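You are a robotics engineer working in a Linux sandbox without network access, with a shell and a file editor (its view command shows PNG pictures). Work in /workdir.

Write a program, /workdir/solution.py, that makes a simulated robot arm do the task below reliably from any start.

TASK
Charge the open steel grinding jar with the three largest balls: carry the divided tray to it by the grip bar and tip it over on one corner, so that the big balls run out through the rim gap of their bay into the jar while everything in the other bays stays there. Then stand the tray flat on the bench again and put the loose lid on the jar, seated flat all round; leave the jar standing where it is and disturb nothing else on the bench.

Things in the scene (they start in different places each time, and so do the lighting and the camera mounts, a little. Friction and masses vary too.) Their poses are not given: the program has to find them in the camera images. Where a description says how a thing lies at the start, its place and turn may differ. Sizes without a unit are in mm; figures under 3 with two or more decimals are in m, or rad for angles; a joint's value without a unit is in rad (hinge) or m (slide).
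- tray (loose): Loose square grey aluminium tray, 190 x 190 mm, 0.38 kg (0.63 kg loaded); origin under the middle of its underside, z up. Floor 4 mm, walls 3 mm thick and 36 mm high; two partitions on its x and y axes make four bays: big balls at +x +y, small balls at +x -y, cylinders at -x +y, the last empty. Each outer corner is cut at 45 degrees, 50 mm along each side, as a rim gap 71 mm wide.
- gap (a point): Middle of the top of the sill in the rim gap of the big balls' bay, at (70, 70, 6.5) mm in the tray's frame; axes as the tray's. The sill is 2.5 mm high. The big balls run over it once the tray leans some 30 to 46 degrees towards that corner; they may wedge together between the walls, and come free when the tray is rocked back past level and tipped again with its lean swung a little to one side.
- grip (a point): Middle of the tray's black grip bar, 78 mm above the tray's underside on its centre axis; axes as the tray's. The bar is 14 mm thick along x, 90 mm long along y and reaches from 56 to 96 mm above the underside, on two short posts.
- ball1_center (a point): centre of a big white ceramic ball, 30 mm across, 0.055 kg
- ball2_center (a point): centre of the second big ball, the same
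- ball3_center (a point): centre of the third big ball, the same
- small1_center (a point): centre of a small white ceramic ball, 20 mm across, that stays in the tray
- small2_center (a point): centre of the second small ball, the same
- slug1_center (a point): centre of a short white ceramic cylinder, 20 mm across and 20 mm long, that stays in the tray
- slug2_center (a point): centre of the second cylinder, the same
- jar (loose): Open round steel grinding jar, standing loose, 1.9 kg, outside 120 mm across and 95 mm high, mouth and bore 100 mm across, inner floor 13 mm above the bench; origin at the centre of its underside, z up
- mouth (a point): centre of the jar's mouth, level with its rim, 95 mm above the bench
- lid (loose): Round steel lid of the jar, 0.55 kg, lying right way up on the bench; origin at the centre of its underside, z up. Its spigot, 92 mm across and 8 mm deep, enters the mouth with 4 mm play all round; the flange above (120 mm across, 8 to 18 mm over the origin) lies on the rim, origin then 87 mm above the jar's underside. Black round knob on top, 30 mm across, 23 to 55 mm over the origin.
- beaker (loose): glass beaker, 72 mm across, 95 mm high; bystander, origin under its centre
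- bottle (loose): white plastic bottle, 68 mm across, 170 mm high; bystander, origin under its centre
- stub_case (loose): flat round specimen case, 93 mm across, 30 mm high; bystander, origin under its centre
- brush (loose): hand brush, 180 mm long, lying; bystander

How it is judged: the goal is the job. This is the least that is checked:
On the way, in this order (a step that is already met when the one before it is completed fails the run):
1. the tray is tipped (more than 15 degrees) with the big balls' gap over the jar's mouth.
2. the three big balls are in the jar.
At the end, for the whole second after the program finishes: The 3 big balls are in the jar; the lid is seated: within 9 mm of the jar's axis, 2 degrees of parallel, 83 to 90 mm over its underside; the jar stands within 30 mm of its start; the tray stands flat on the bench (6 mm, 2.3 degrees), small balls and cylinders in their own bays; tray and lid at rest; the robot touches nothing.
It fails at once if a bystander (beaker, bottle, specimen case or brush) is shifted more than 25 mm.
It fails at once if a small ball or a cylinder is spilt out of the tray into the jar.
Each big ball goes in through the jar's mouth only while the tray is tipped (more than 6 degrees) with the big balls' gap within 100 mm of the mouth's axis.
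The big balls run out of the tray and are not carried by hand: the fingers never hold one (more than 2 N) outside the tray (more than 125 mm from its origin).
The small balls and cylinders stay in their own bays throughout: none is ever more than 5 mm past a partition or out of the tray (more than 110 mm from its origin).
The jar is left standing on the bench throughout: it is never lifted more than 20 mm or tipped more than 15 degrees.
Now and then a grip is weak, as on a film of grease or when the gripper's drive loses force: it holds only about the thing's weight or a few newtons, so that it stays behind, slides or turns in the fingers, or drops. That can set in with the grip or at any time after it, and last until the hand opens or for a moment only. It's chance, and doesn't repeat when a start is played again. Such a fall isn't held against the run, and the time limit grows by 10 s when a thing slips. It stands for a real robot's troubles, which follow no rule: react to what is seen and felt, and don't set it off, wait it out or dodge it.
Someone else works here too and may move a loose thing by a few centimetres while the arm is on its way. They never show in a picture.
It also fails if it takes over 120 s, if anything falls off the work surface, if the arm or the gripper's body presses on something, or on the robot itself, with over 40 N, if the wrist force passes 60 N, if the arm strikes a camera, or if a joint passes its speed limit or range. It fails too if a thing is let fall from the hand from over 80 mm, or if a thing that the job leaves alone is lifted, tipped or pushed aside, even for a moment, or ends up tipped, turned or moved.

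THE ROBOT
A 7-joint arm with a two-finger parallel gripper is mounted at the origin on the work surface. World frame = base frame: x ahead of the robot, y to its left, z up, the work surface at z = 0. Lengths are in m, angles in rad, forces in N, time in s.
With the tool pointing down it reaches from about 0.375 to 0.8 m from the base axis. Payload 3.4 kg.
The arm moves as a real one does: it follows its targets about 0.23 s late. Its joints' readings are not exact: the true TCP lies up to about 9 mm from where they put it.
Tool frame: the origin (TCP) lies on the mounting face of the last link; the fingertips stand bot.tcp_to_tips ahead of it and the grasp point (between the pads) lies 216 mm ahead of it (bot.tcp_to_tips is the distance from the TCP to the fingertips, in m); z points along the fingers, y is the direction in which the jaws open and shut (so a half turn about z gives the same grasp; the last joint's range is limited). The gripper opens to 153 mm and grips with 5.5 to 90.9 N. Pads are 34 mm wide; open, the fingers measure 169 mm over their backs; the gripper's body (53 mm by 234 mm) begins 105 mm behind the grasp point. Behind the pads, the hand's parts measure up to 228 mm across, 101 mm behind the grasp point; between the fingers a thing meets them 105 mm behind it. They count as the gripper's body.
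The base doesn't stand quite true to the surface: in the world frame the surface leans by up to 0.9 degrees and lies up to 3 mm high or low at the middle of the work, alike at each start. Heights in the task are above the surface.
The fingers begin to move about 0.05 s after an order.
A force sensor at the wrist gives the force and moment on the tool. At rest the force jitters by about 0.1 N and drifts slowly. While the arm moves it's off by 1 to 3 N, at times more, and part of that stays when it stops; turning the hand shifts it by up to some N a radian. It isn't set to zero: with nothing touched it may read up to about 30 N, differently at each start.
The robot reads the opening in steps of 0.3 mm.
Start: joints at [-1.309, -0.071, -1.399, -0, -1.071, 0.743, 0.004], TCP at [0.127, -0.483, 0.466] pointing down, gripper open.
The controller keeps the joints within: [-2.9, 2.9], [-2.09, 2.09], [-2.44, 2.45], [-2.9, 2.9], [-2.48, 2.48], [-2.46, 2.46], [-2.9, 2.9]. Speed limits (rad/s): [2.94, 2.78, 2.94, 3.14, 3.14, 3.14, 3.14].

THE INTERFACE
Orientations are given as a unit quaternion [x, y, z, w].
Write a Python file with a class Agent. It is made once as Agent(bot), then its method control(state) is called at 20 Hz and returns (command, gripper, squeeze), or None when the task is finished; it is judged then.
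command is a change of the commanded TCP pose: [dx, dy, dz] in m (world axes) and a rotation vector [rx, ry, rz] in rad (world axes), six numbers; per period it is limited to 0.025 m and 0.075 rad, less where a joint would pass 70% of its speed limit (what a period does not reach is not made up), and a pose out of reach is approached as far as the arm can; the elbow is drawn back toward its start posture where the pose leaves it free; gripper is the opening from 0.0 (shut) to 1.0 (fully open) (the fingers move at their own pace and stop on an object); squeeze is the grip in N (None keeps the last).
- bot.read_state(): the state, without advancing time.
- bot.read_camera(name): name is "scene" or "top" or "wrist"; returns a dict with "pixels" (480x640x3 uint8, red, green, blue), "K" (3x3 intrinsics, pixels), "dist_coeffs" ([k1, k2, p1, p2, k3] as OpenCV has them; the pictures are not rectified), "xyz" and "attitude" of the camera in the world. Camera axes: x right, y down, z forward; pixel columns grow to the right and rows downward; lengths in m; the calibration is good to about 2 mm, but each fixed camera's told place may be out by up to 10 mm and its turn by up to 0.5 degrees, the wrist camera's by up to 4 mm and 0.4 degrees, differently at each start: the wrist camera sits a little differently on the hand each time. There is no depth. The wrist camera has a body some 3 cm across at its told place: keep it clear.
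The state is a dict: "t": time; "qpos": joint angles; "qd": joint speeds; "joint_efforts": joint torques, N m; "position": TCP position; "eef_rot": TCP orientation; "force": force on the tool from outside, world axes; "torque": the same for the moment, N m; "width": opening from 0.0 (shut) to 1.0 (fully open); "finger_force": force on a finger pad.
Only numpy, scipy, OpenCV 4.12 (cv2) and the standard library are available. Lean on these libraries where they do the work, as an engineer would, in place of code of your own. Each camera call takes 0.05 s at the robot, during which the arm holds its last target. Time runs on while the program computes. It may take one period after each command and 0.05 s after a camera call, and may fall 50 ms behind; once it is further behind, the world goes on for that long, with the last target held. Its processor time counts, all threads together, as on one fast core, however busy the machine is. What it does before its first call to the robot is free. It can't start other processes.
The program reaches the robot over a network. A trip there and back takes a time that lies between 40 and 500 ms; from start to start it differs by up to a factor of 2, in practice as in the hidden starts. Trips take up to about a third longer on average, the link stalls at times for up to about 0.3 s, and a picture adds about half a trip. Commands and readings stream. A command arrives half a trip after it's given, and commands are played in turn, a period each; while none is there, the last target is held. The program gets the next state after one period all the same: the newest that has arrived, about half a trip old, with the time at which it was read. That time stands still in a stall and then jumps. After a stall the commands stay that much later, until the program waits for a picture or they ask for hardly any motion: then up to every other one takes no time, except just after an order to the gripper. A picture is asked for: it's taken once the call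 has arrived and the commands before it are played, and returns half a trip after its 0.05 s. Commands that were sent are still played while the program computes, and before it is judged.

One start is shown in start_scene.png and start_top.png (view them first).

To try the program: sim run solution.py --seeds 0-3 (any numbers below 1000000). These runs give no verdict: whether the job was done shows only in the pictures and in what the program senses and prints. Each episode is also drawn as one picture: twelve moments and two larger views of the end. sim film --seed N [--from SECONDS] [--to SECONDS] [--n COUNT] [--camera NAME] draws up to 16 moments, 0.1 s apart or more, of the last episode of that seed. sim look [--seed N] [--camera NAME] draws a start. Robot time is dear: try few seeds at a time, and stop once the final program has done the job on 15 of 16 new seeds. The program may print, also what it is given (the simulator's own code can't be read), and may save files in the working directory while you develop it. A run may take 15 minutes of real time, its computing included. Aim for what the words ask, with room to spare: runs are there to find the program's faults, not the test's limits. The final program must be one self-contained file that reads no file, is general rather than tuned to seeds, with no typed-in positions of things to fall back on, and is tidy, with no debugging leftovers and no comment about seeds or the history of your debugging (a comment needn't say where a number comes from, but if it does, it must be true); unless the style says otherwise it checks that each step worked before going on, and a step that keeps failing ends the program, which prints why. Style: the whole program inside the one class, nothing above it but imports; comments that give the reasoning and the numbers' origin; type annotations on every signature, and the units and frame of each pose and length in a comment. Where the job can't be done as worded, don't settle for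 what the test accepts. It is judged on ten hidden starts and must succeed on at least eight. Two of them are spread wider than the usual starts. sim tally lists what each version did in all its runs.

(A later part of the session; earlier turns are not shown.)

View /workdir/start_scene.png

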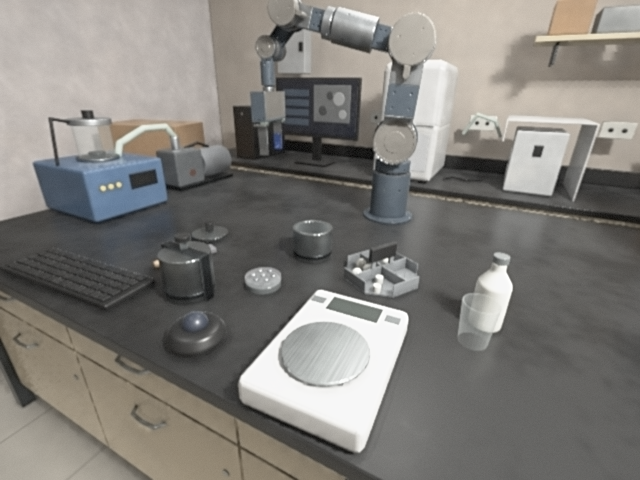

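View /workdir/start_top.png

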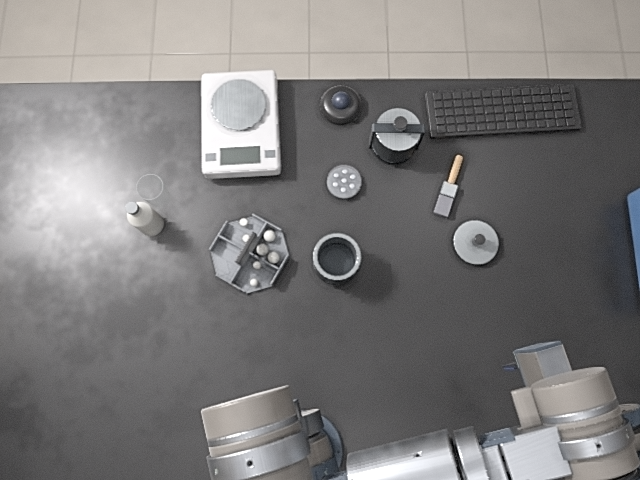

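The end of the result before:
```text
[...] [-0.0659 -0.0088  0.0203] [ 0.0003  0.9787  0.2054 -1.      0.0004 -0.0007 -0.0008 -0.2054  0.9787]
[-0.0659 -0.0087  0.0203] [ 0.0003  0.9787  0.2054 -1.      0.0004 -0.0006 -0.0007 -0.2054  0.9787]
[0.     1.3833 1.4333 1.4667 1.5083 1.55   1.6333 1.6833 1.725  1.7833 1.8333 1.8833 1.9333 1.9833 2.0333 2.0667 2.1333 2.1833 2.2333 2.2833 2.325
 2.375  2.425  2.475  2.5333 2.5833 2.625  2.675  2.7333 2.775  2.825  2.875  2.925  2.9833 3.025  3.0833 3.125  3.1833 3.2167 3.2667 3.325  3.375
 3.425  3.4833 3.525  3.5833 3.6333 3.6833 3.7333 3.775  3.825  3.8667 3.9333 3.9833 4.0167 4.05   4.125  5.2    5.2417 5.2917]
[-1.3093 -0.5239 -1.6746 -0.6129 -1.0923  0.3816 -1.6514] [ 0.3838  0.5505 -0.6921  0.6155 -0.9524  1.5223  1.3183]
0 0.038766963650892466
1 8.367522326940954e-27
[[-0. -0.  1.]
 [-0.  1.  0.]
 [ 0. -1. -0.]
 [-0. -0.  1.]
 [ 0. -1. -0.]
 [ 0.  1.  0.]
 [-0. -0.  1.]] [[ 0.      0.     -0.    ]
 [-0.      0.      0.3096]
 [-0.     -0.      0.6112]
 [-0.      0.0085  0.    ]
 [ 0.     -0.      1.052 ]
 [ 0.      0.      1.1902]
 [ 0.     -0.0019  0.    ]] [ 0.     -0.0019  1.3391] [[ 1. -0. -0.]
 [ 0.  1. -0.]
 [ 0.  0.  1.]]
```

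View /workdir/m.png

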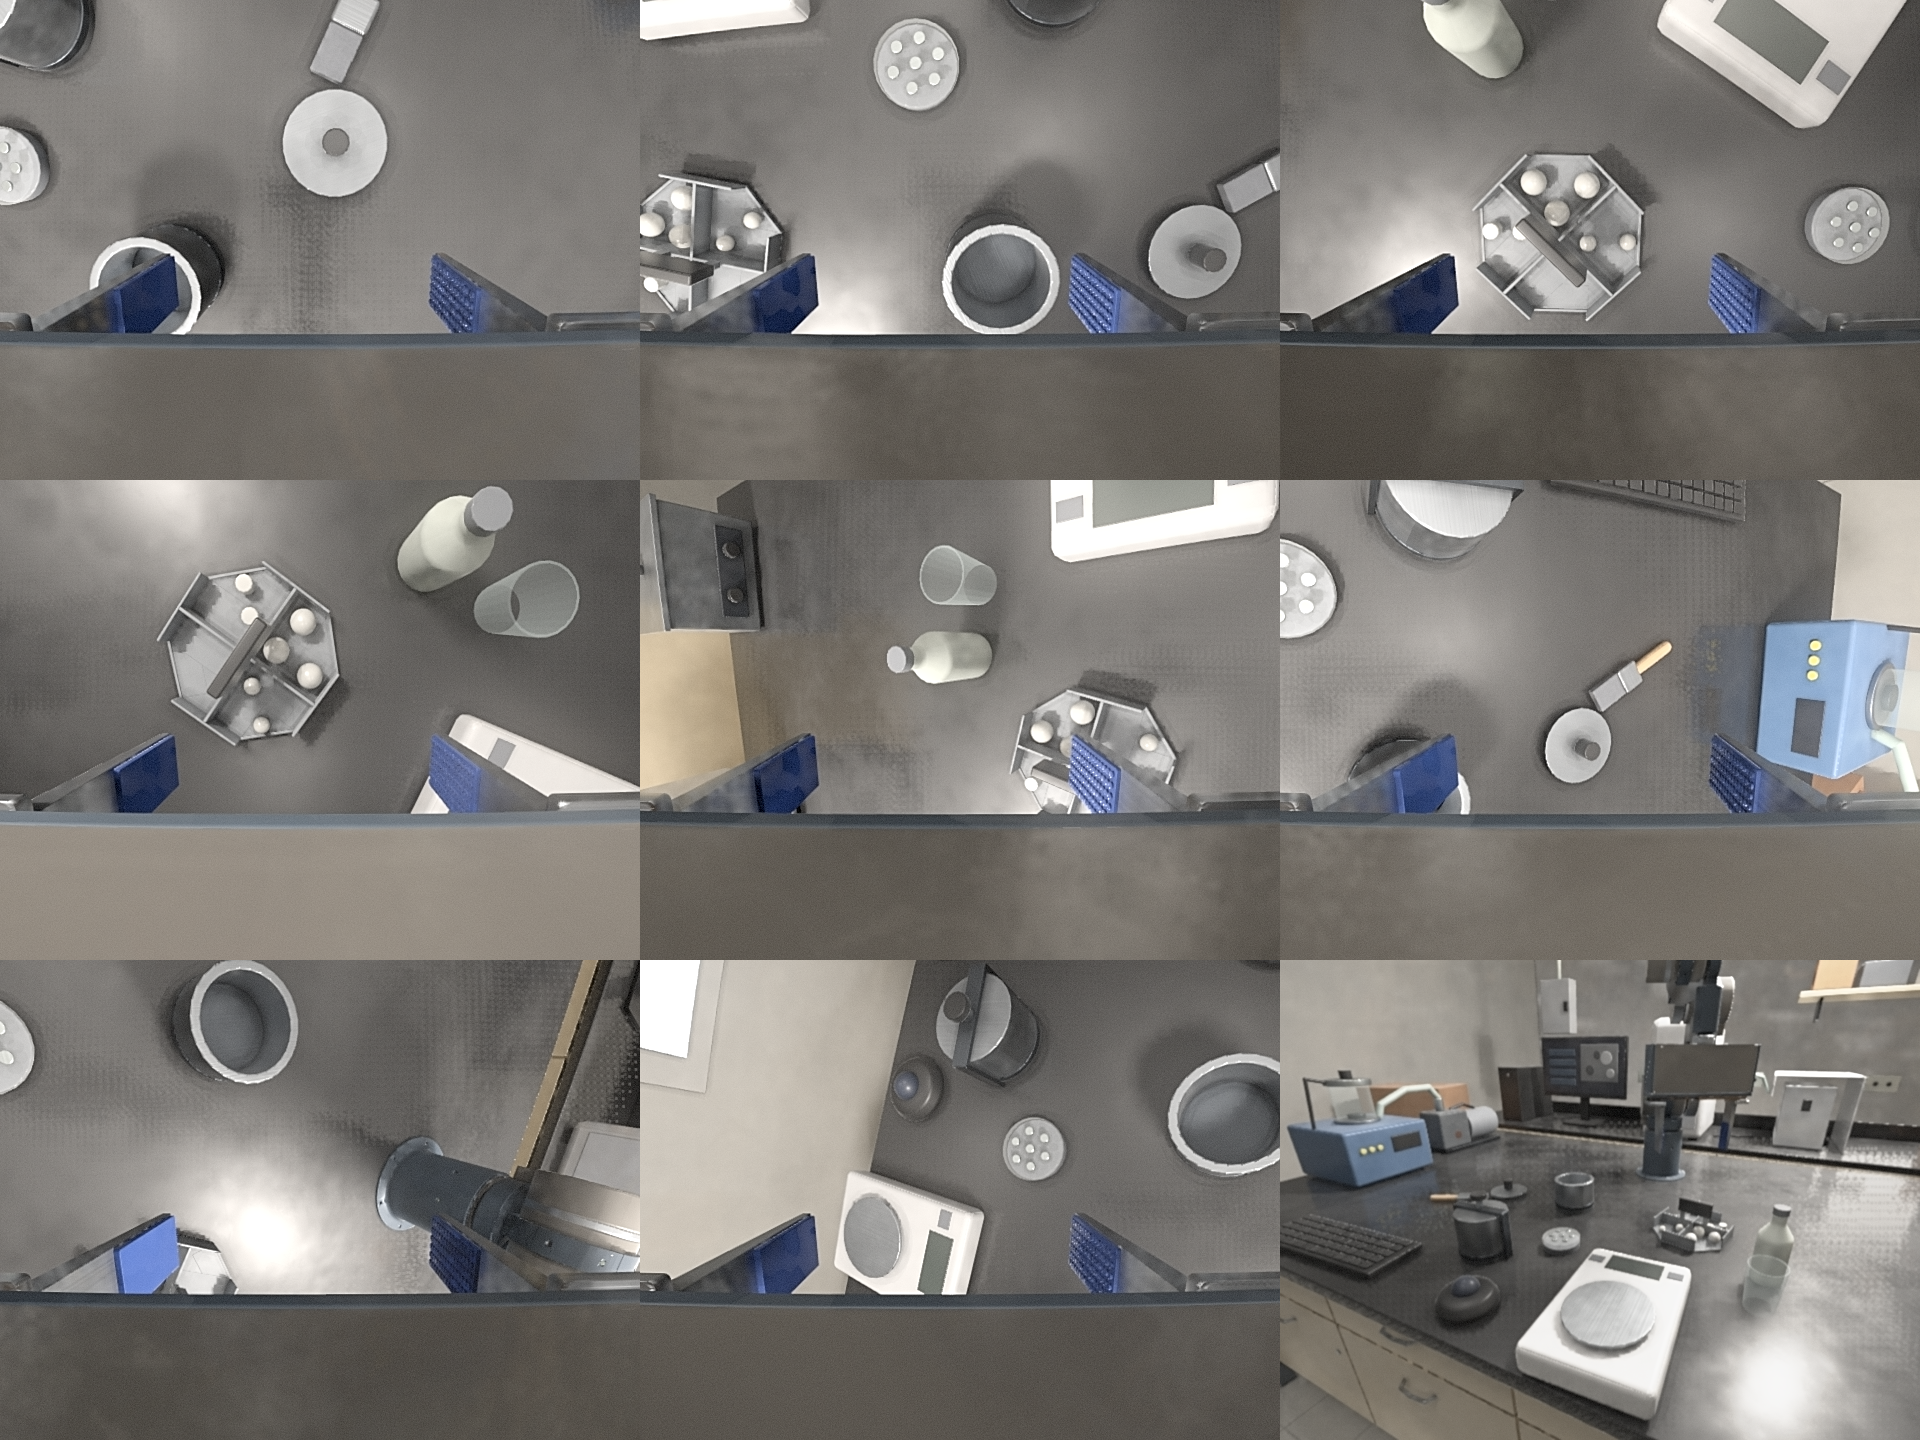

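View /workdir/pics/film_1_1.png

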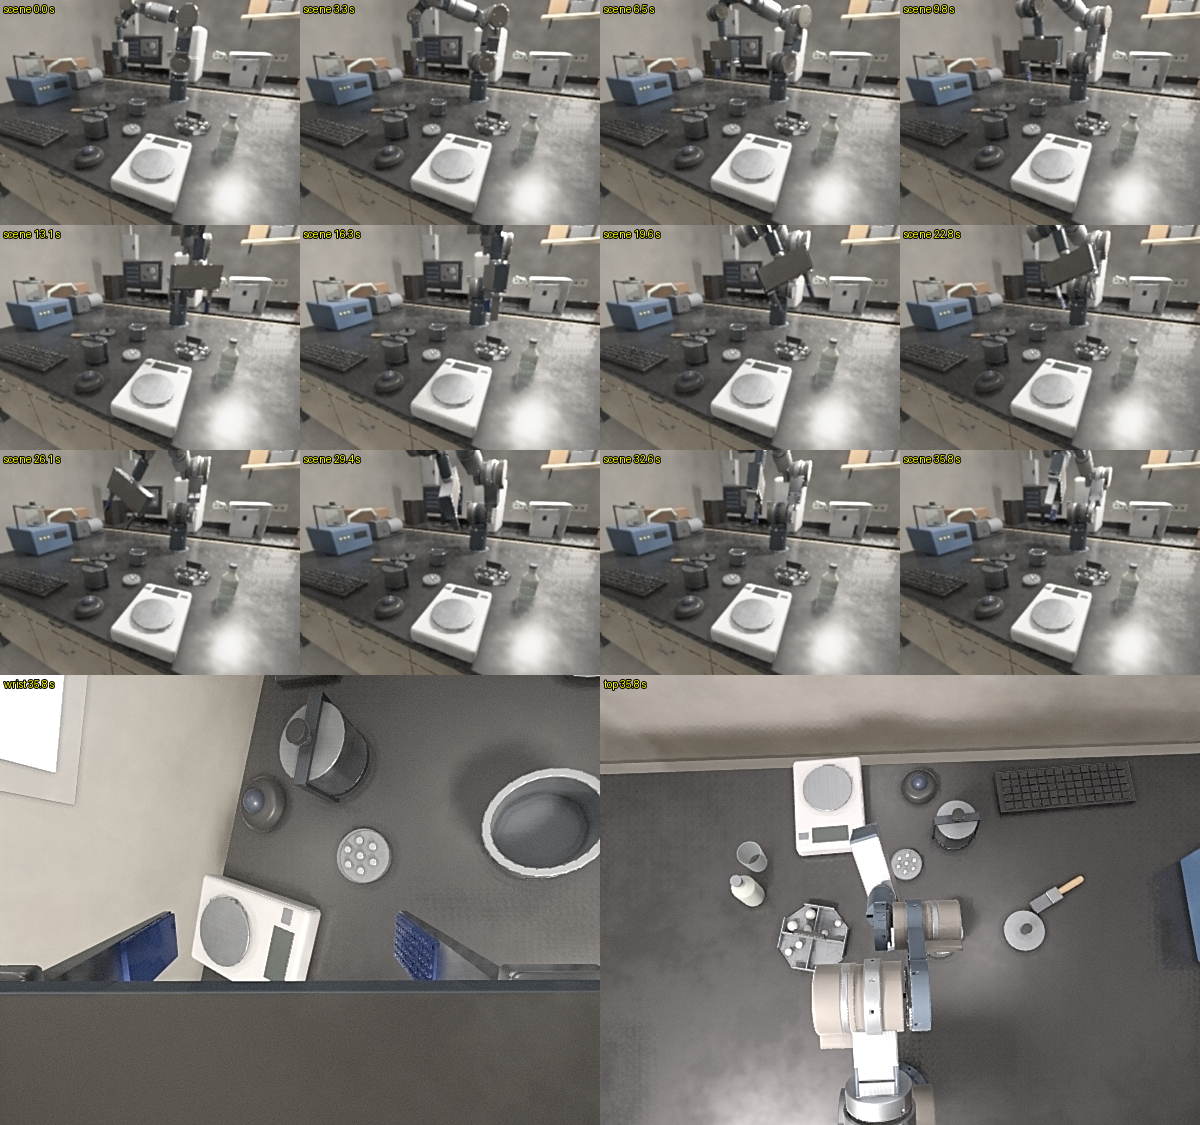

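```bash
cd /workdir; cat > snap.py <<'E'
import pickle, time
class Agent:
    def __init__(s,bot): s.bot=bot
    def control(s,st):
        c=s.bot.read_camera('top'); w=s.bot.read_camera('wrist')
        pickle.dump((c,w,st),open('d/top_%d.pkl'%int(time.time()*1000),'wb')); print(c['K'][0,0].round(),c['xyz'].round(2),w['K'][0,0].round(),round(s.bot.read_state()['t'],2)); return None
E
sim run snap.py --seeds 2-21 | grep -A1 printed | grep '\['
python3 -c "
import cv2,numpy as np
a=[cv2.imread('d/p8.png')[130:340,180:390],cv2.imread('d/p11.png')[70:280,140:350],cv2.imread('d/p5.png')[150:360,260:470],cv2.imread('d/p3.png')[40:250,230:440]]
a=[cv2.resize(i,None,fx=3.5,fy=3.5,interpolation=cv2.INTER_CUBIC) for i in a]
cv2.imwrite('m.png',np.vstack([np.hstack(a[:2]),np.hstack(a[2:])]))"
```

View /workdir/m.png

```text
    555.0 [ 0.24 -0.01  1.47] 359.0 0.56
    555.0 [ 0.25 -0.02  1.47] 359.0 0.62
    555.0 [ 0.23 -0.04  1.46] 359.0 0.59
    555.0 [ 0.24 -0.01  1.45] 359.0 0.7
    555.0 [ 0.26 -0.04  1.45] 359.0 0.77
    555.0 [ 0.22 -0.03  1.44] 359.0 0.73
    555.0 [ 0.26 -0.02  1.46] 359.0 0.67
    555.0 [ 0.24 -0.02  1.47] 359.0 0.48
    555.0 [ 0.26 -0.03  1.47] 359.0 0.75
    555.0 [ 0.23 -0.03  1.47] 359.0 0.67
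    555.0 [ 0.24 -0.02  1.45] 359.0 0.68
    555.0 [ 0.26 -0.03  1.47] 359.0 0.57
    555.0 [ 0.26 -0.02  1.46] 359.0 0.78
    555.0 [ 0.24 -0.02  1.47] 359.0 0.58
    555.0 [ 0.23 -0.05  1.46] 359.0 0.51
    555.0 [ 0.26 -0.01  1.45] 359.0 0.59
    555.0 [ 0.25 -0.04  1.46] 359.0 0.58
    555.0 [ 0.26 -0.03  1.46] 359.0 0.68
    555.0 [ 0.26 -0.01  1.47] 359.0 0.73
    555.0 [ 0.26 -0.01  1.45] 359.0 0.48
```

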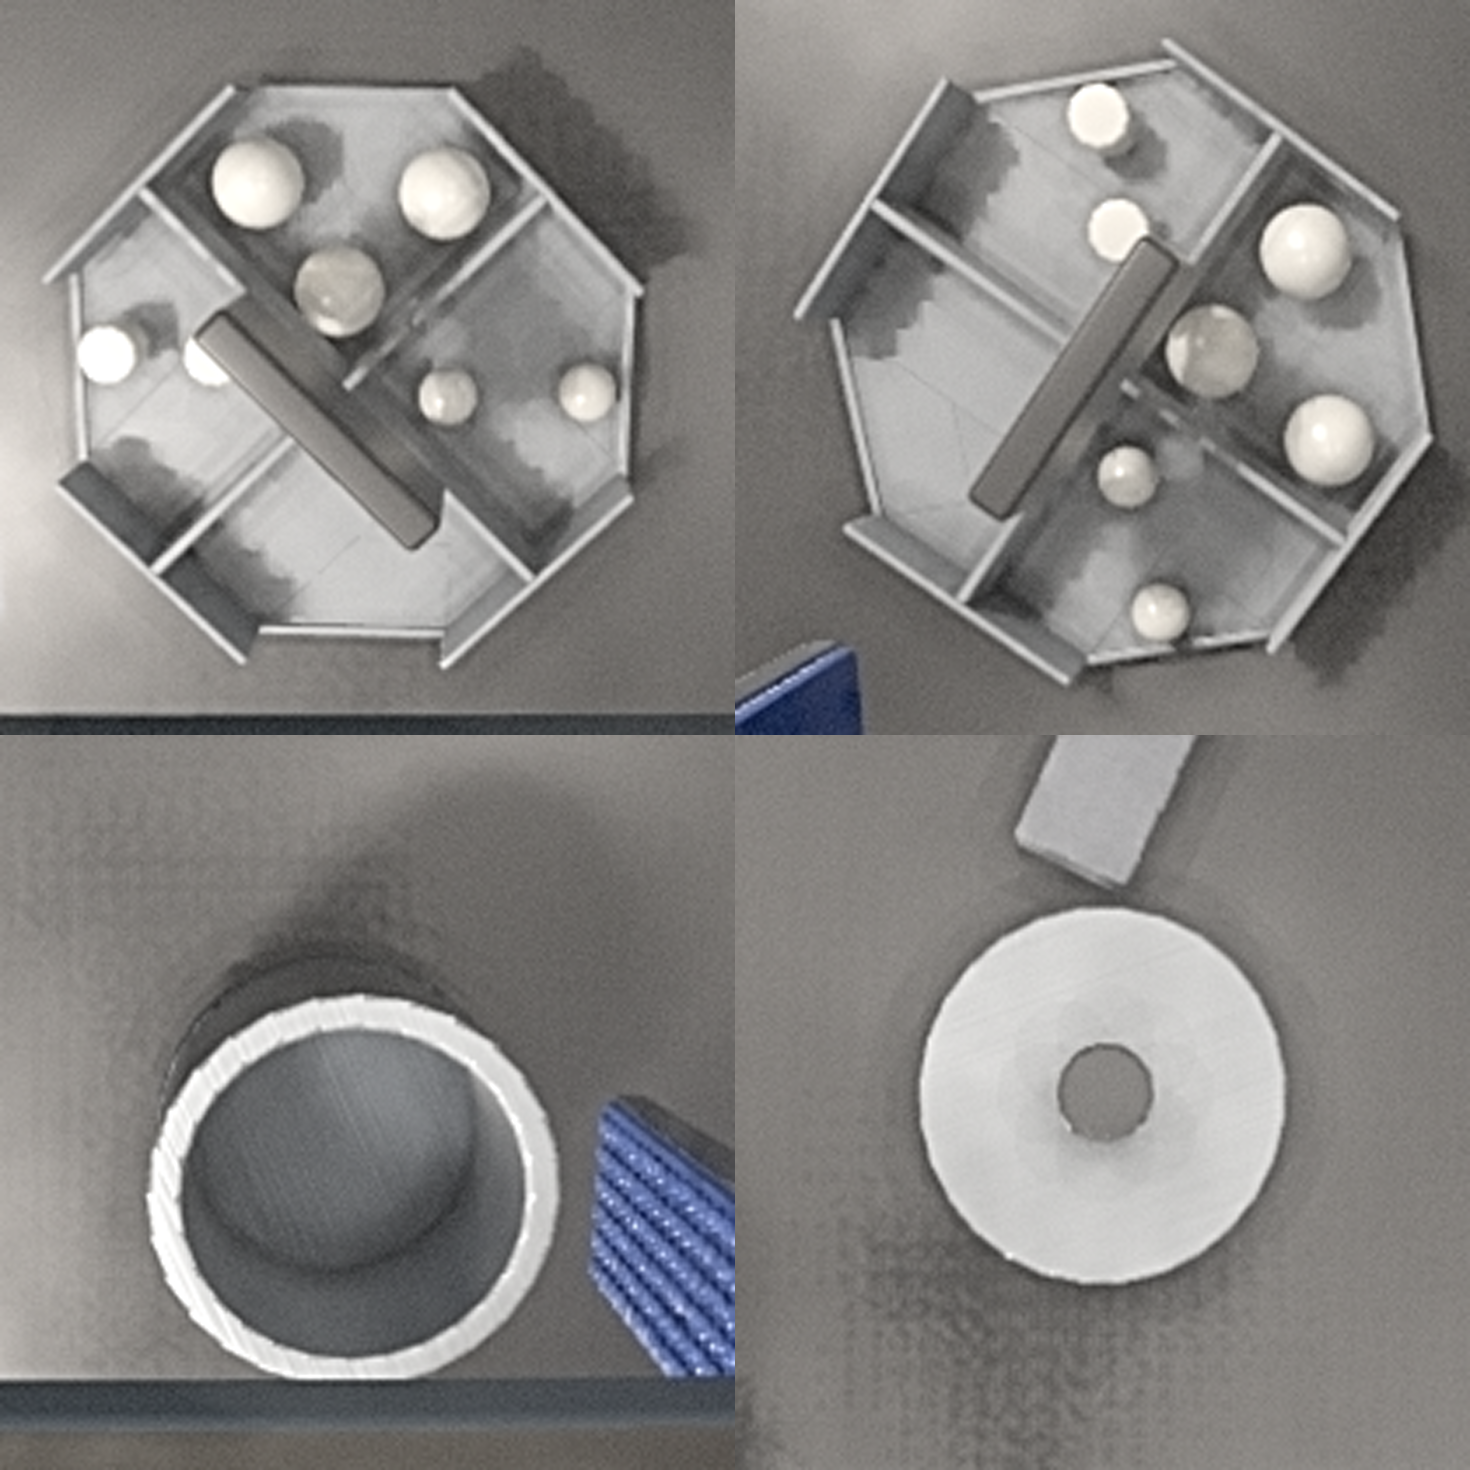

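```bash
cd /workdir; cat > vis.py <<'E'
import cv2, numpy as np
from scipy.optimize import least_squares
from scipy.spatial.transform import Rotation
class V:
    def __init__(self):
        t=np.arange(-0.040,0.041,0.004)
        rows=[]
        for k in range(4):
            c,s=np.cos(k*np.pi/2),np.sin(k*np.pi/2)
            rows+=[(0.0935*c-u*s,0.0935*s+u*c,0.036,c,s,0) for u in t]
            rows+=[(u*c,u*s,0.036,-s,c,0) for u in np.arange(0.048,0.089,0.004)]
        self.tray=np.array(rows)
        self.bar=np.array([(side*0.007,u,0.096,side,0,-1) for side in(-1,1) for u in t]+[(u,side*0.045,0.096,0,side,-1) for side in(-1,1) for u in(-.004,0,.004)])
        self.jar=np.vstack([self._ring(.06,.095,1,60),self._ring(.05,.095,-1,60)])
        self.flange=self._ring(.06,.018,1,72)
        self.lid=np.vstack([self.flange,self._ring(.015,.055,-1,24)])
    @staticmethod
    def _ring(r,z,sign,n):
        a=np.arange(n)*2*np.pi/n
        return np.c_[r*np.cos(a),r*np.sin(a),np.full(n,z),np.cos(a),np.sin(a),np.full(n,sign)]
    @staticmethod
    def _pose(p=(0,0,0),rv=(0,0,0)):
        T=np.eye(4);T[:3,:3]=cv2.Rodrigues(np.array(rv,float))[0];T[:3,3]=p;return T
    @staticmethod
    def _apply(T,P): return np.asarray(P)@T[:3,:3].T+T[:3,3]
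    def view(self,c):
        T=self._pose(c['xyz'],Rotation.from_quat(c['attitude']).as_rotvec())
        rgb=cv2.undistort(c['pixels'],c['K'],c['dist_coeffs'])
        g=cv2.cvtColor(rgb,cv2.COLOR_RGB2GRAY).astype(np.float32)
        return dict(rgb=rgb,gray=g,P=c['K']@np.linalg.inv(T)[:3],T=T,f=c['K'][0,0],clear=np.ones(g.shape,np.uint8))
    def _project(self,v,P):
        h=np.asarray(P)@v['P'][:,:3].T+v['P'][:,3];return h[...,:2]/h[...,2:]
    def _plan(self,v,frame,z,half,step):
        nx,ny=(2*int(h/step)+1 for h in half)
        H=v['P']@frame@np.array([[step,0,-step*(nx//2)],[0,step,-step*(ny//2)],[0,0,z],[0,0,1]])
        fl=cv2.WARP_INVERSE_MAP
        return cv2.warpPerspective(v['gray'],H,(nx,ny),flags=fl|cv2.INTER_LINEAR,borderMode=cv2.BORDER_REPLICATE),cv2.warpPerspective(v['clear'],H,(nx,ny),flags=fl)
    def _votes(self,v,model,frame,half,yaws,step=.002):
        pad=int(np.hypot(model[:,0],model[:,1]).max()/step)+2
        total=0
        for z in np.unique(model[:,2]):
            m=model[model[:,2]==z]
            plan,clear=self._plan(v,frame,z,[h+pad*step for h in half],step)
            plan=cv2.GaussianBlur(plan,(0,0),.9)
            ridge=m[0,5]==0
            orders=[(2,0),(1,1),(0,2)] if ridge else [(1,0),(0,1)]
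            F=np.array([cv2.Sobel(plan,-1,*o,scale=.25 if ridge else .125) for o in orders])
            F*=clear/(np.sqrt((F*F).sum(0))+4)
            out=[]
            for yaw in yaws:
                c,s=np.cos(yaw),np.sin(yaw);rot=np.array([[c,s],[-s,c]])
                ix,iy=(np.round(m[:,:2]@rot/step).astype(int)+pad).T;nx,ny=(m[:,3:5]@rot).T
                W=[-nx*nx,-2*nx*ny,-ny*ny] if ridge else [-m[:,5]*nx,-m[:,5]*ny]
                acc=0
                for f,w in zip(F,W):
                    k=np.zeros((2*pad+1,)*2,np.float32);np.add.at(k,(iy,ix),w)
                    acc=acc+cv2.matchTemplate(f,k,cv2.TM_CCORR)
                out.append(acc)
            total=total+np.array(out)
        return total/len(model)
    def _search(self,v,model,frame,half,yaws=(0,),step=.002):
        s=self._votes(v,model,frame,half,yaws,step)
        k,iy,ix=np.unravel_index(s.argmax(),s.shape)
        s2=s.max(0).copy();cv2.circle(s2,(int(ix),int(iy)),int(.05/step),-1,-1);self.second=s2.max()
        return frame@self._pose(((ix-s.shape[2]//2)*step,(iy-s.shape[1]//2)*step,0),(0,0,yaws[k])),s.max()
    def _fit(self,v,model,pose,sigma,reaches=(6,3,2)):
        P=model[:,:3];tang=np.c_[-model[:,4],model[:,3],0*model[:,0]]
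        img=cv2.GaussianBlur(v['gray'],(0,0),.7);sigma=np.array(sigma)
        at=lambda x:pose@self._pose(x[:3]*sigma[:3],x[3:]*sigma[3:])
        x=np.zeros(6)
        for reach in reaches:
            T=at(x);uv=self._project(v,self._apply(T,P));d=self._project(v,self._apply(T,P+1e-3*tang))-uv
            n=np.c_[-d[:,1],d[:,0]]/np.linalg.norm(d,axis=1)[:,None]  # outward, seen from above
            s=np.arange(-reach,reach+.01,.25)
            def sample(off,im=img):
                q=(uv[:,None]+(s+off)[None,:,None]*n[:,None]).astype(np.float32)
                return cv2.remap(im,q,None,cv2.INTER_LINEAR)
            w=max(1.5,.003*v['f']/np.linalg.norm(T[:3,3]-v['T'][:3,3]))
            a,b=sample(-w),sample(w)
            resp=np.where(model[:,5:]==0,sample(0)-(a+b)/2-abs(a-b)/4,model[:,5:]*(sample(-.75)-sample(.75)))
            best=resp.argmax(1);seen=sample(0,v['clear']).min(1)>0
            good=seen&(resp.max(1)>6)&(best>0)&(best<len(s)-1)
            tg=uv+s[best,None]*n
            err=lambda x:((self._project(v,self._apply(at(x),P[good]))-tg[good])*n[good]).sum(1)
            def res(x):
                e=err(x)/.7
                return np.r_[np.sign(e)*np.sqrt(np.log1p(e*e)),x]
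            x=least_squares(res,x,method='lm',max_nfev=80).x
        self.dbg=(tg[good],err(x))
        return at(x),(abs(err(x))<1).sum()/max(seen.sum(),len(P)/3)
    def bays(self,v,pose):
        s=self._votes(v,self._ring(.015,.019,1,32),pose,(.08,.08),(0,),.001)[0]
        out=[]
        for k in range(4):
            q=np.rot90(s,k)[80+14:,80+14:].copy();pk=[]
            for i in range(3):
                _,m,_,at=cv2.minMaxLoc(q);pk.append(m);cv2.circle(q,at,24,-1,-1)
            out.append(pk)
        return np.array(out)
E
cat > t1.py <<'E'
from vis import *
import pickle,glob,time
np.set_printoptions(precision=3,suppress=True,linewidth=170)
A=V();ims=[]
for f in sorted(glob.glob('d/top_*')):
    c,w,st=pickle.load(open(f,'rb'));t=time.process_time();v=A.view(c);F=A._pose((.6,0,0));im=v['rgb'][...,::-1].copy();o=''
    for name,m,y in(('tray',A.tray,np.radians(np.arange(0,90,5))),('jar',A.jar,(0,)),('lid',A.lid,(0,))):
        T,s=A._search(v,m,F,(.3,.6),y,.0025);T,q=A._fit(v,m,T,[.01,.01,.003,1e-4,1e-4,.1 if name=='tray' else 1e-4],(3,2))
        o+='%s %s s%.2f/%.2f q%.2f '%(name,T[:2,3],s,A.second,q)
        if name=='tray':
            b=A.bays(v,T).sum(1);k=b.argmax();o+=str(b);T=T@A._pose(rv=(0,0,k*np.pi/2))
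            cv2.circle(im,A._project(v,A._apply(T,[.085,.085,0])).astype(int),3,(0,255,0),-1)
        for p in A._project(v,A._apply(T,m[::3,:3])): im[int(p[1]+.5),int(p[0]+.5)]={'tray':(0,0,255),'jar':(255,0,0),'lid':(255,0,255)}[name]
    print(o,round(time.process_time()-t,2));ims.append(im[70:370,80:560])
cv2.imwrite('m.png',np.vstack([np.hstack(ims[i:i+4]) for i in range(0,20,4)]))
E
python3 t1.py
```

View /workdir/m.png

```text
tray [0.48  0.181] s0.82/0.33 q0.97 [1.041 2.435 1.182 0.985]jar [ 0.639 -0.06 ] s0.90/0.56 q1.00 lid [ 0.509 -0.456] s0.87/0.57 q1.00  0.18
tray [0.524 0.277] s0.75/0.34 q0.93 [1.997 1.115 0.891 1.016]jar [ 0.47 -0.  ] s0.90/0.58 q1.00 lid [ 0.416 -0.441] s0.87/0.56 q0.92  0.17
tray [0.416 0.287] s0.74/0.33 q0.95 [2.019 1.117 1.151 1.244]jar [ 0.508 -0.089] s0.91/0.55 q1.00 lid [ 0.543 -0.282] s0.87/0.57 q0.97  0.17
tray [0.515 0.157] s0.82/0.34 q0.98 [1.195 2.217 1.111 1.101]jar [ 0.623 -0.227] s0.90/0.56 q1.00 lid [ 0.508 -0.442] s0.85/0.60 q0.97  0.16
tray [0.416 0.245] s0.67/0.31 q0.94 [1.124 0.768 1.04  2.432]jar [ 0.446 -0.042] s0.91/0.58 q1.00 lid [ 0.403 -0.453] s0.89/0.55 q0.96  0.16
tray [0.589 0.156] s0.90/0.35 q0.99 [1.106 1.243 2.368 1.284]jar [ 0.619 -0.167] s0.92/0.59 q1.00 lid [ 0.453 -0.374] s0.86/0.61 q0.97  0.17
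tray [0.498 0.264] s0.78/0.31 q0.98 [2.1   1.356 0.834 0.984]jar [ 0.521 -0.194] s0.90/0.54 q1.00 lid [ 0.429 -0.421] s0.88/0.56 q0.96  0.17
tray [0.554 0.265] s0.58/0.30 q0.95 [1.    1.214 2.51  1.221]jar [ 0.461 -0.183] s0.91/0.58 q1.00 lid [ 0.421 -0.423] s0.87/0.55 q0.95  0.18
tray [0.507 0.239] s0.78/0.31 q0.95 [1.211 0.87  1.055 2.401]jar [0.644 0.001] s0.91/0.58 q1.00 lid [ 0.512 -0.327] s0.89/0.64 q0.95  0.17
tray [0.562 0.192] s0.61/0.36 q0.91 [1.887 1.053 0.725 0.921]jar [ 0.523 -0.024] s0.91/0.59 q1.00 lid [ 0.526 -0.426] s0.88/0.55 q0.96  0.17
tray [0.459 0.271] s0.76/0.31 q0.97 [1.008 2.453 1.175 0.934]jar [ 0.546 -0.143] s0.91/0.59 q1.00 lid [ 0.431 -0.432] s0.85/0.56 q0.94  0.17
tray [0.583 0.247] s0.73/0.34 q0.95 [1.168 0.955 1.23  2.386]jar [ 0.565 -0.129] s0.91/0.57 q1.00 lid [ 0.494 -0.369] s0.89/0.51 q0.96  0.18
tray [0.429 0.28 ] s0.76/0.34 q0.99 [0.864 1.147 2.462 1.159]jar [ 0.551 -0.058] s0.92/0.60 q1.00 lid [ 0.538 -0.38 ] s0.88/0.59 q0.96  0.17
tray [0.476 0.29 ] s0.88/0.41 q0.99 [2.044 1.206 0.944 1.272]jar [ 0.408 -0.119] s0.92/0.39 q1.00 lid [ 0.543 -0.256] s0.88/0.61 q0.94  0.17
tray [0.568 0.196] s0.67/0.32 q0.98 [1.097 2.359 1.252 1.028]jar [ 0.466 -0.067] s0.93/0.43 q1.00 lid [ 0.44  -0.367] s0.85/0.62 q0.92  0.17
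tray [0.523 0.212] s0.82/0.30 q0.98 [2.113 1.157 1.059 1.14 ]jar [ 0.501 -0.063] s0.89/0.53 q1.00 lid [ 0.462 -0.427] s0.84/0.57 q0.97  0.17
tray [0.545 0.166] s0.79/0.32 q0.97 [1.081 1.2   2.551 1.126]jar [ 0.543 -0.202] s0.91/0.58 q1.00 lid [ 0.538 -0.448] s0.87/0.60 q0.95  0.17
tray [0.565 0.356] s0.80/0.30 q0.93 [1.043 2.344 1.038 0.849]jar [ 0.6  -0.13] s0.92/0.55 q1.00 lid [ 0.562 -0.408] s0.87/0.59 q0.94  0.17
tray [0.474 0.274] s0.71/0.31 q0.95 [1.148 0.772 0.938 2.477]jar [ 0.599 -0.149] s0.91/0.58 q1.00 lid [ 0.489 -0.369] s0.87/0.55 q0.96  0.16
tray [0.507 0.245] s0.71/0.28 q0.96 [2.016 1.154 1.005 1.136]jar [ 0.513 -0.008] s0.92/0.56 q1.00 lid [ 0.383 -0.225] s0.88/0.63 q0.99  0.17
```

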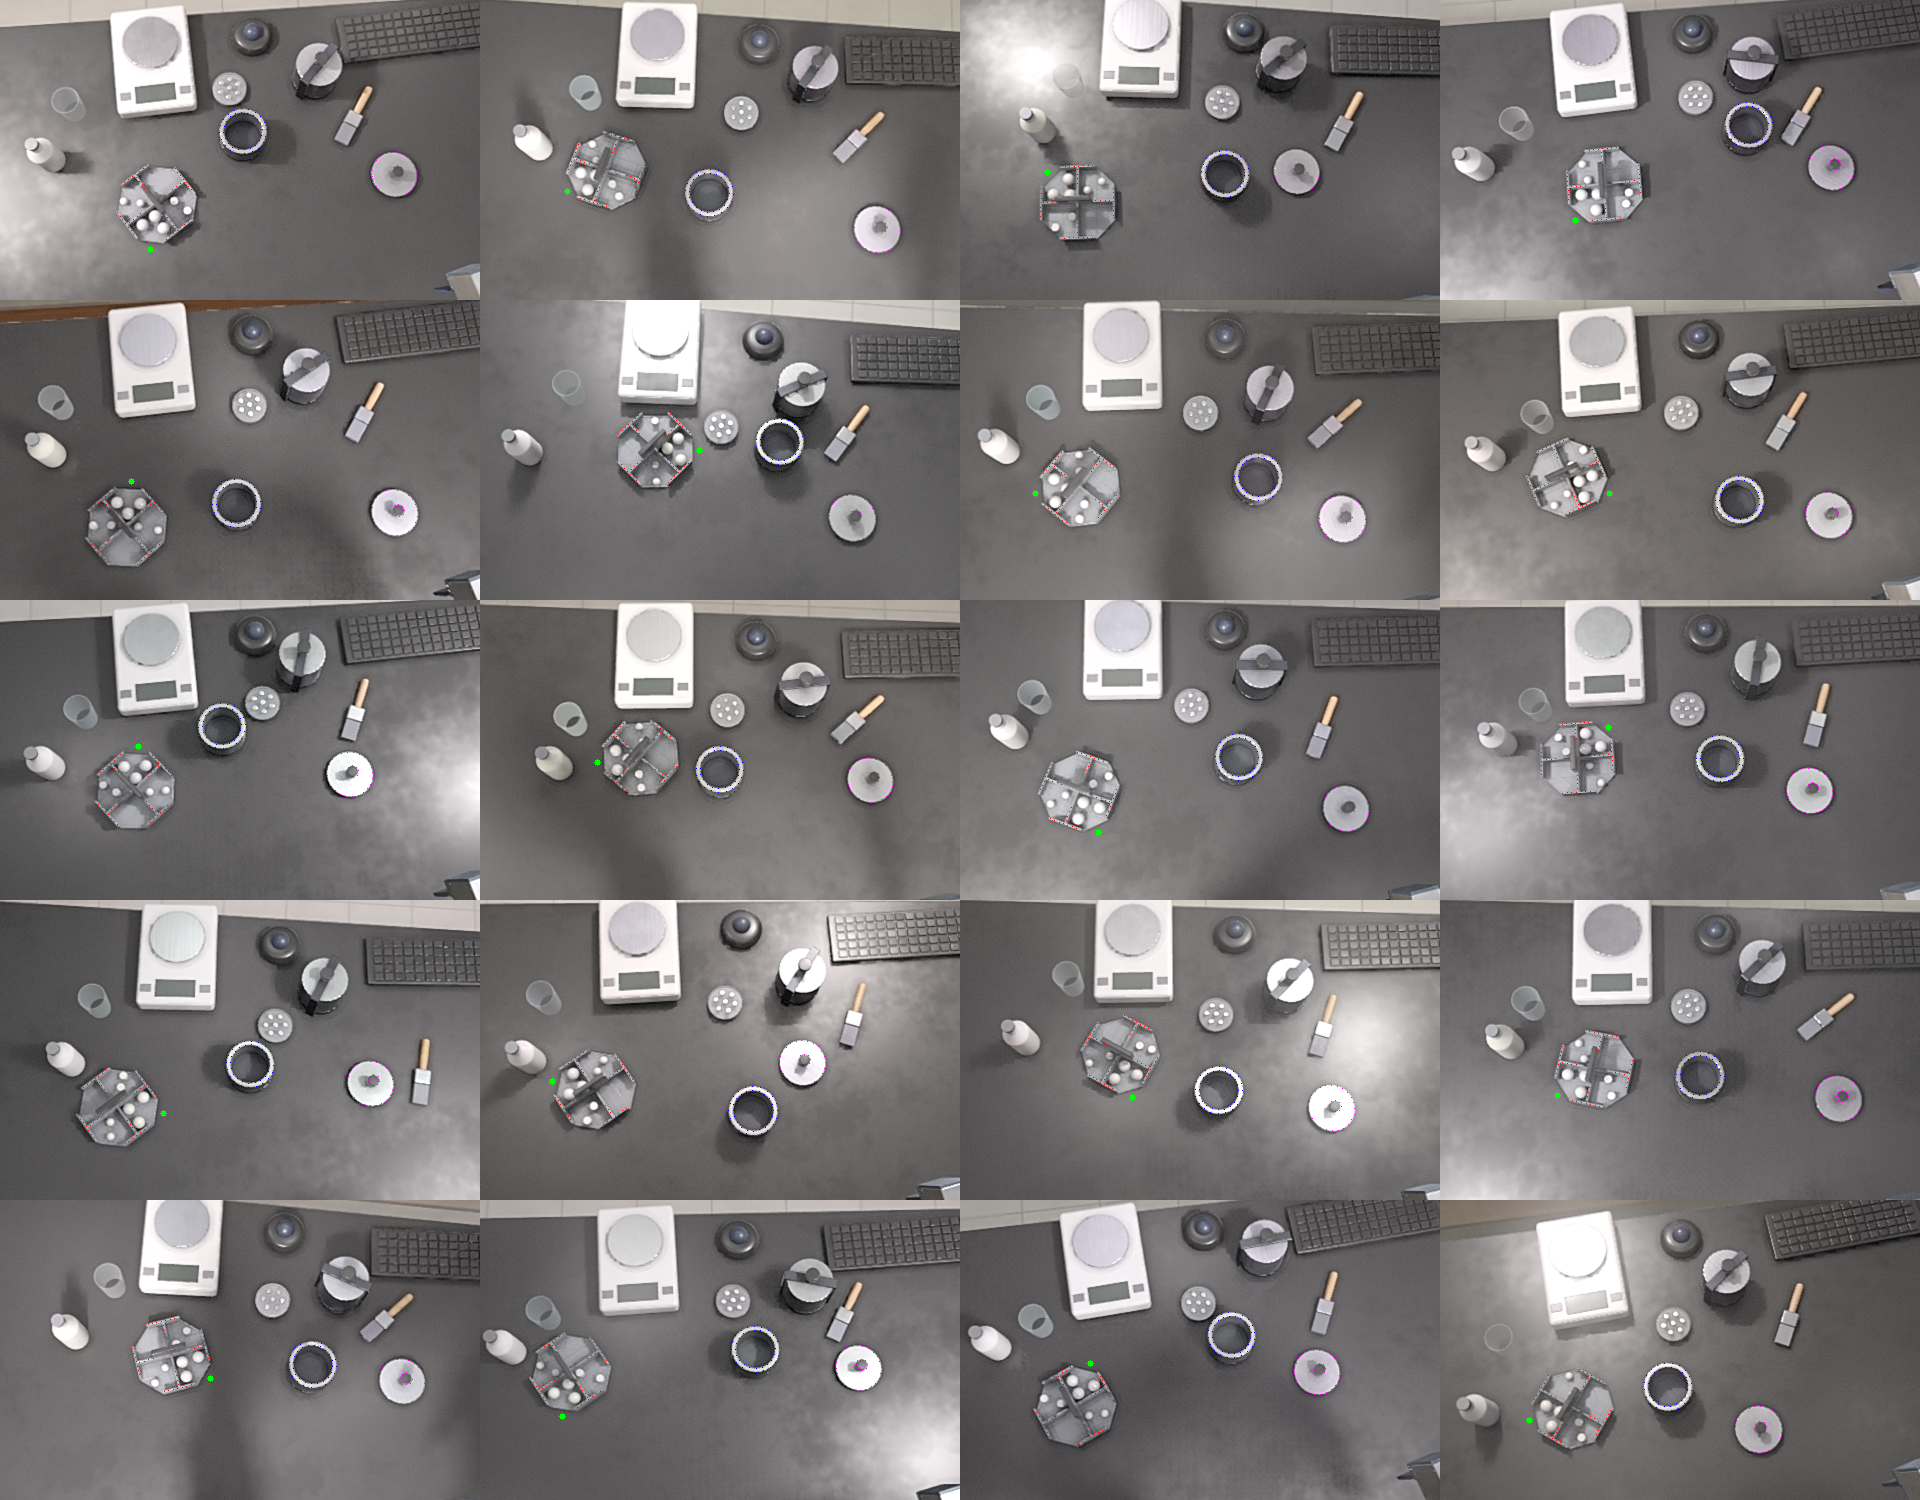

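```bash
cd /workdir; cat > t2.py <<'E'
from vis import *
import pickle,glob,time
np.set_printoptions(precision=4,suppress=True,linewidth=170)
A=V()
log,sh=pickle.load(open(sorted(glob.glob('d/probe_*'))[-1],'rb'))
v=A.view(sh[0]);G={}
M=(('tray',A.tray,np.radians(np.arange(0,90,5))),('jar',A.jar,(0,)),('lid',A.lid,(0,)))
for name,m,y in M:
    T,s=A._search(v,m,A._pose((.6,0,0)),(.3,.6),y,.0025);G[name]=T;print(name,T[:3,3])
for name,i in(('tray',8),('tray',11),('jar',5),('jar',14),('jar',15),('lid',3),('lid',5),('lid',13)):
    v=A.view(sh[i]);v['clear'][330:]=0;_,m,y=[k for k in M if k[0]==name][0];t=time.process_time()
    T,s=A._search(v,m,G[name],(.07,.07),np.radians([-10,-5,0,5,10]) if name=='tray' else (0,))
    T,q=A._fit(v,m,T,[.01,.01,.01,1e-4,1e-4,.1 if name=='tray' else 1e-4])
    print(name,i,T[:3,3],np.degrees(np.arctan2(T[1,0],T[0,0])).round(2),round(s,2),round(q,2),A.dbg[1].std().round(2),time.process_time()-t)
    if name=='tray':print(A.bays(v,T).round(2).tolist())
ims=[]
for f in sorted(glob.glob('d/top_*')):
    c,w,st=pickle.load(open(f,'rb'));v=A.view(w);tool=A._pose(st['position'],Rotation.from_quat(st['eef_rot']).as_rotvec())
    C=np.linalg.inv(tool)@v['T']
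    uv=A._project(v,A._apply(tool,[[x,y,.2273] for y in(.0765,-.0765) for x in(-.017,.017)]))
    im=cv2.resize(v['rgb'][...,::-1],None,fx=3,fy=3,interpolation=cv2.INTER_CUBIC)
    for p in uv: cv2.circle(im,(p*3+1).astype(int),2,(0,0,255),-1)
    y0=int(uv[0,1]*3)-50;ims.append(np.hstack([im[y0:y0+260,int(uv[0,0]*3)-180:][:,:230],im[y0:y0+260,int(uv[2,0]*3)-50:][:,:230]]))
    print(C[:3,3],np.degrees(Rotation.from_matrix(C[:3,:3]).as_euler('zxy')).round(1))
cv2.imwrite('m.png',np.vstack([np.hstack(ims[i:i+4]) for i in range(0,20,4)]))
E
python3 t2.py
```

View /workdir/m.png

```text
tray [0.4425 0.235  0.    ]
jar [ 0.435 -0.135  0.   ]
lid [ 0.4425 -0.3825  0.    ]
tray 8 [0.4596 0.2206 0.0035] 78.5 0.68 0.99 0.17 0.029852092999999913
[[0.47, 0.37, 0.32], [0.4, 0.36, 0.29], [0.42, 0.39, 0.31], [0.85, 0.84, 0.81]]
tray 11 [0.4623 0.2177 0.0019] 78.47 0.75 0.98 0.24 0.029419101000000003
[[0.42, 0.38, 0.38], [0.35, 0.3, 0.29], [0.4, 0.32, 0.27], [0.86, 0.83, 0.8]]
jar 5 [ 0.4486 -0.1509  0.0036] -0.0 0.84 0.96 0.48 0.017885535000000008
jar 14 [ 0.4521 -0.1477  0.0012] 0.0 0.82 1.0 0.44 0.014371960999999933
jar 15 [ 0.4527 -0.1486  0.0041] -0.0 0.6 0.82 0.7 0.017186142999999987
lid 3 [ 0.4577 -0.4035  0.0035] 0.0 0.88 0.96 0.38 0.013586960999999897
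lid 5 [ 0.4596 -0.4017  0.0061] -0.0 0.78 0.82 0.51 0.013253329999999952
lid 13 [ 0.4612 -0.3995  0.005 ] -0.0 0.8 0.93 0.34 0.013695511999999965
[-0.0659 -0.0088  0.0204] [-90.    0.   11.9]
[-0.0659 -0.0088  0.0204] [-90.    0.   11.9]
[-0.0659 -0.0088  0.0204] [-90.    0.   11.9]
[-0.0659 -0.0088  0.0204] [-90.    0.   11.9]
[-0.0659 -0.0088  0.0204] [-90.    0.   11.9]
[-0.0659 -0.0088  0.0204] [-90.    0.   11.9]
[-0.0659 -0.0088  0.0204] [-90.    0.   11.9]
[-0.0659 -0.0088  0.0204] [-90.    0.   11.9]
[-0.0659 -0.0088  0.0204] [-90.    0.   11.9]
[-0.0659 -0.0088  0.0204] [-90.    0.   11.9]
[-0.0659 -0.0088  0.0204] [-90.    0.   11.9]
[-0.0659 -0.0088  0.0204] [-90.    0.   11.9]
[-0.0659 -0.0088  0.0204] [-90.    0.   11.9]
[-0.0659 -0.0088  0.0204] [-90.    0.   11.9]
[-0.0659 -0.0088  0.0204] [-90.    0.   11.9]
[-0.0659 -0.0088  0.0204] [-90.    0.   11.9]
[-0.0659 -0.0088  0.0204] [-90.    0.   11.9]
[-0.0659 -0.0088  0.0204] [-90.    0.   11.9]
[-0.0659 -0.0088  0.0204] [-90.    0.   11.9]
[-0.0659 -0.0088  0.0204] [-90.    0.   11.9]
```

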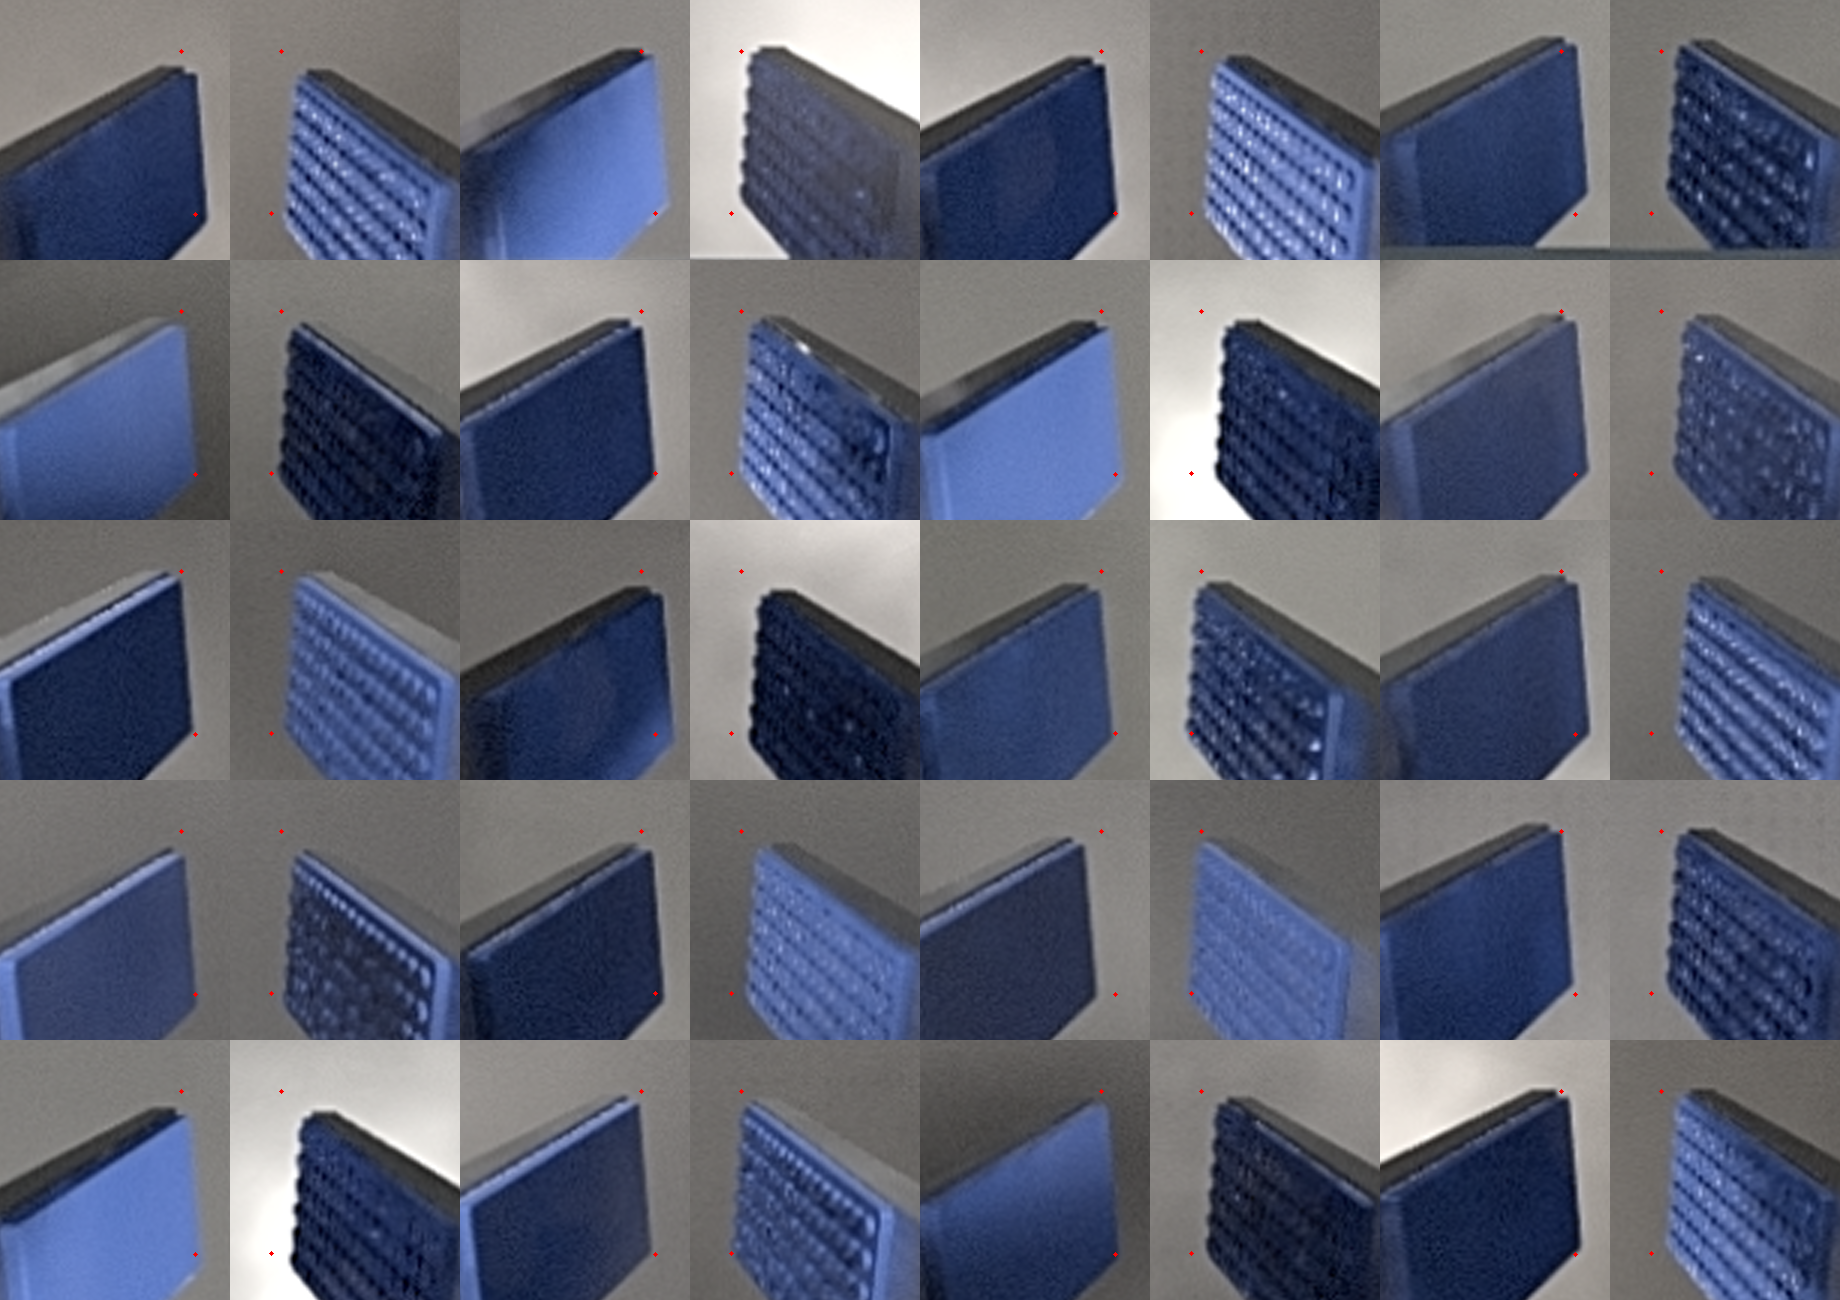

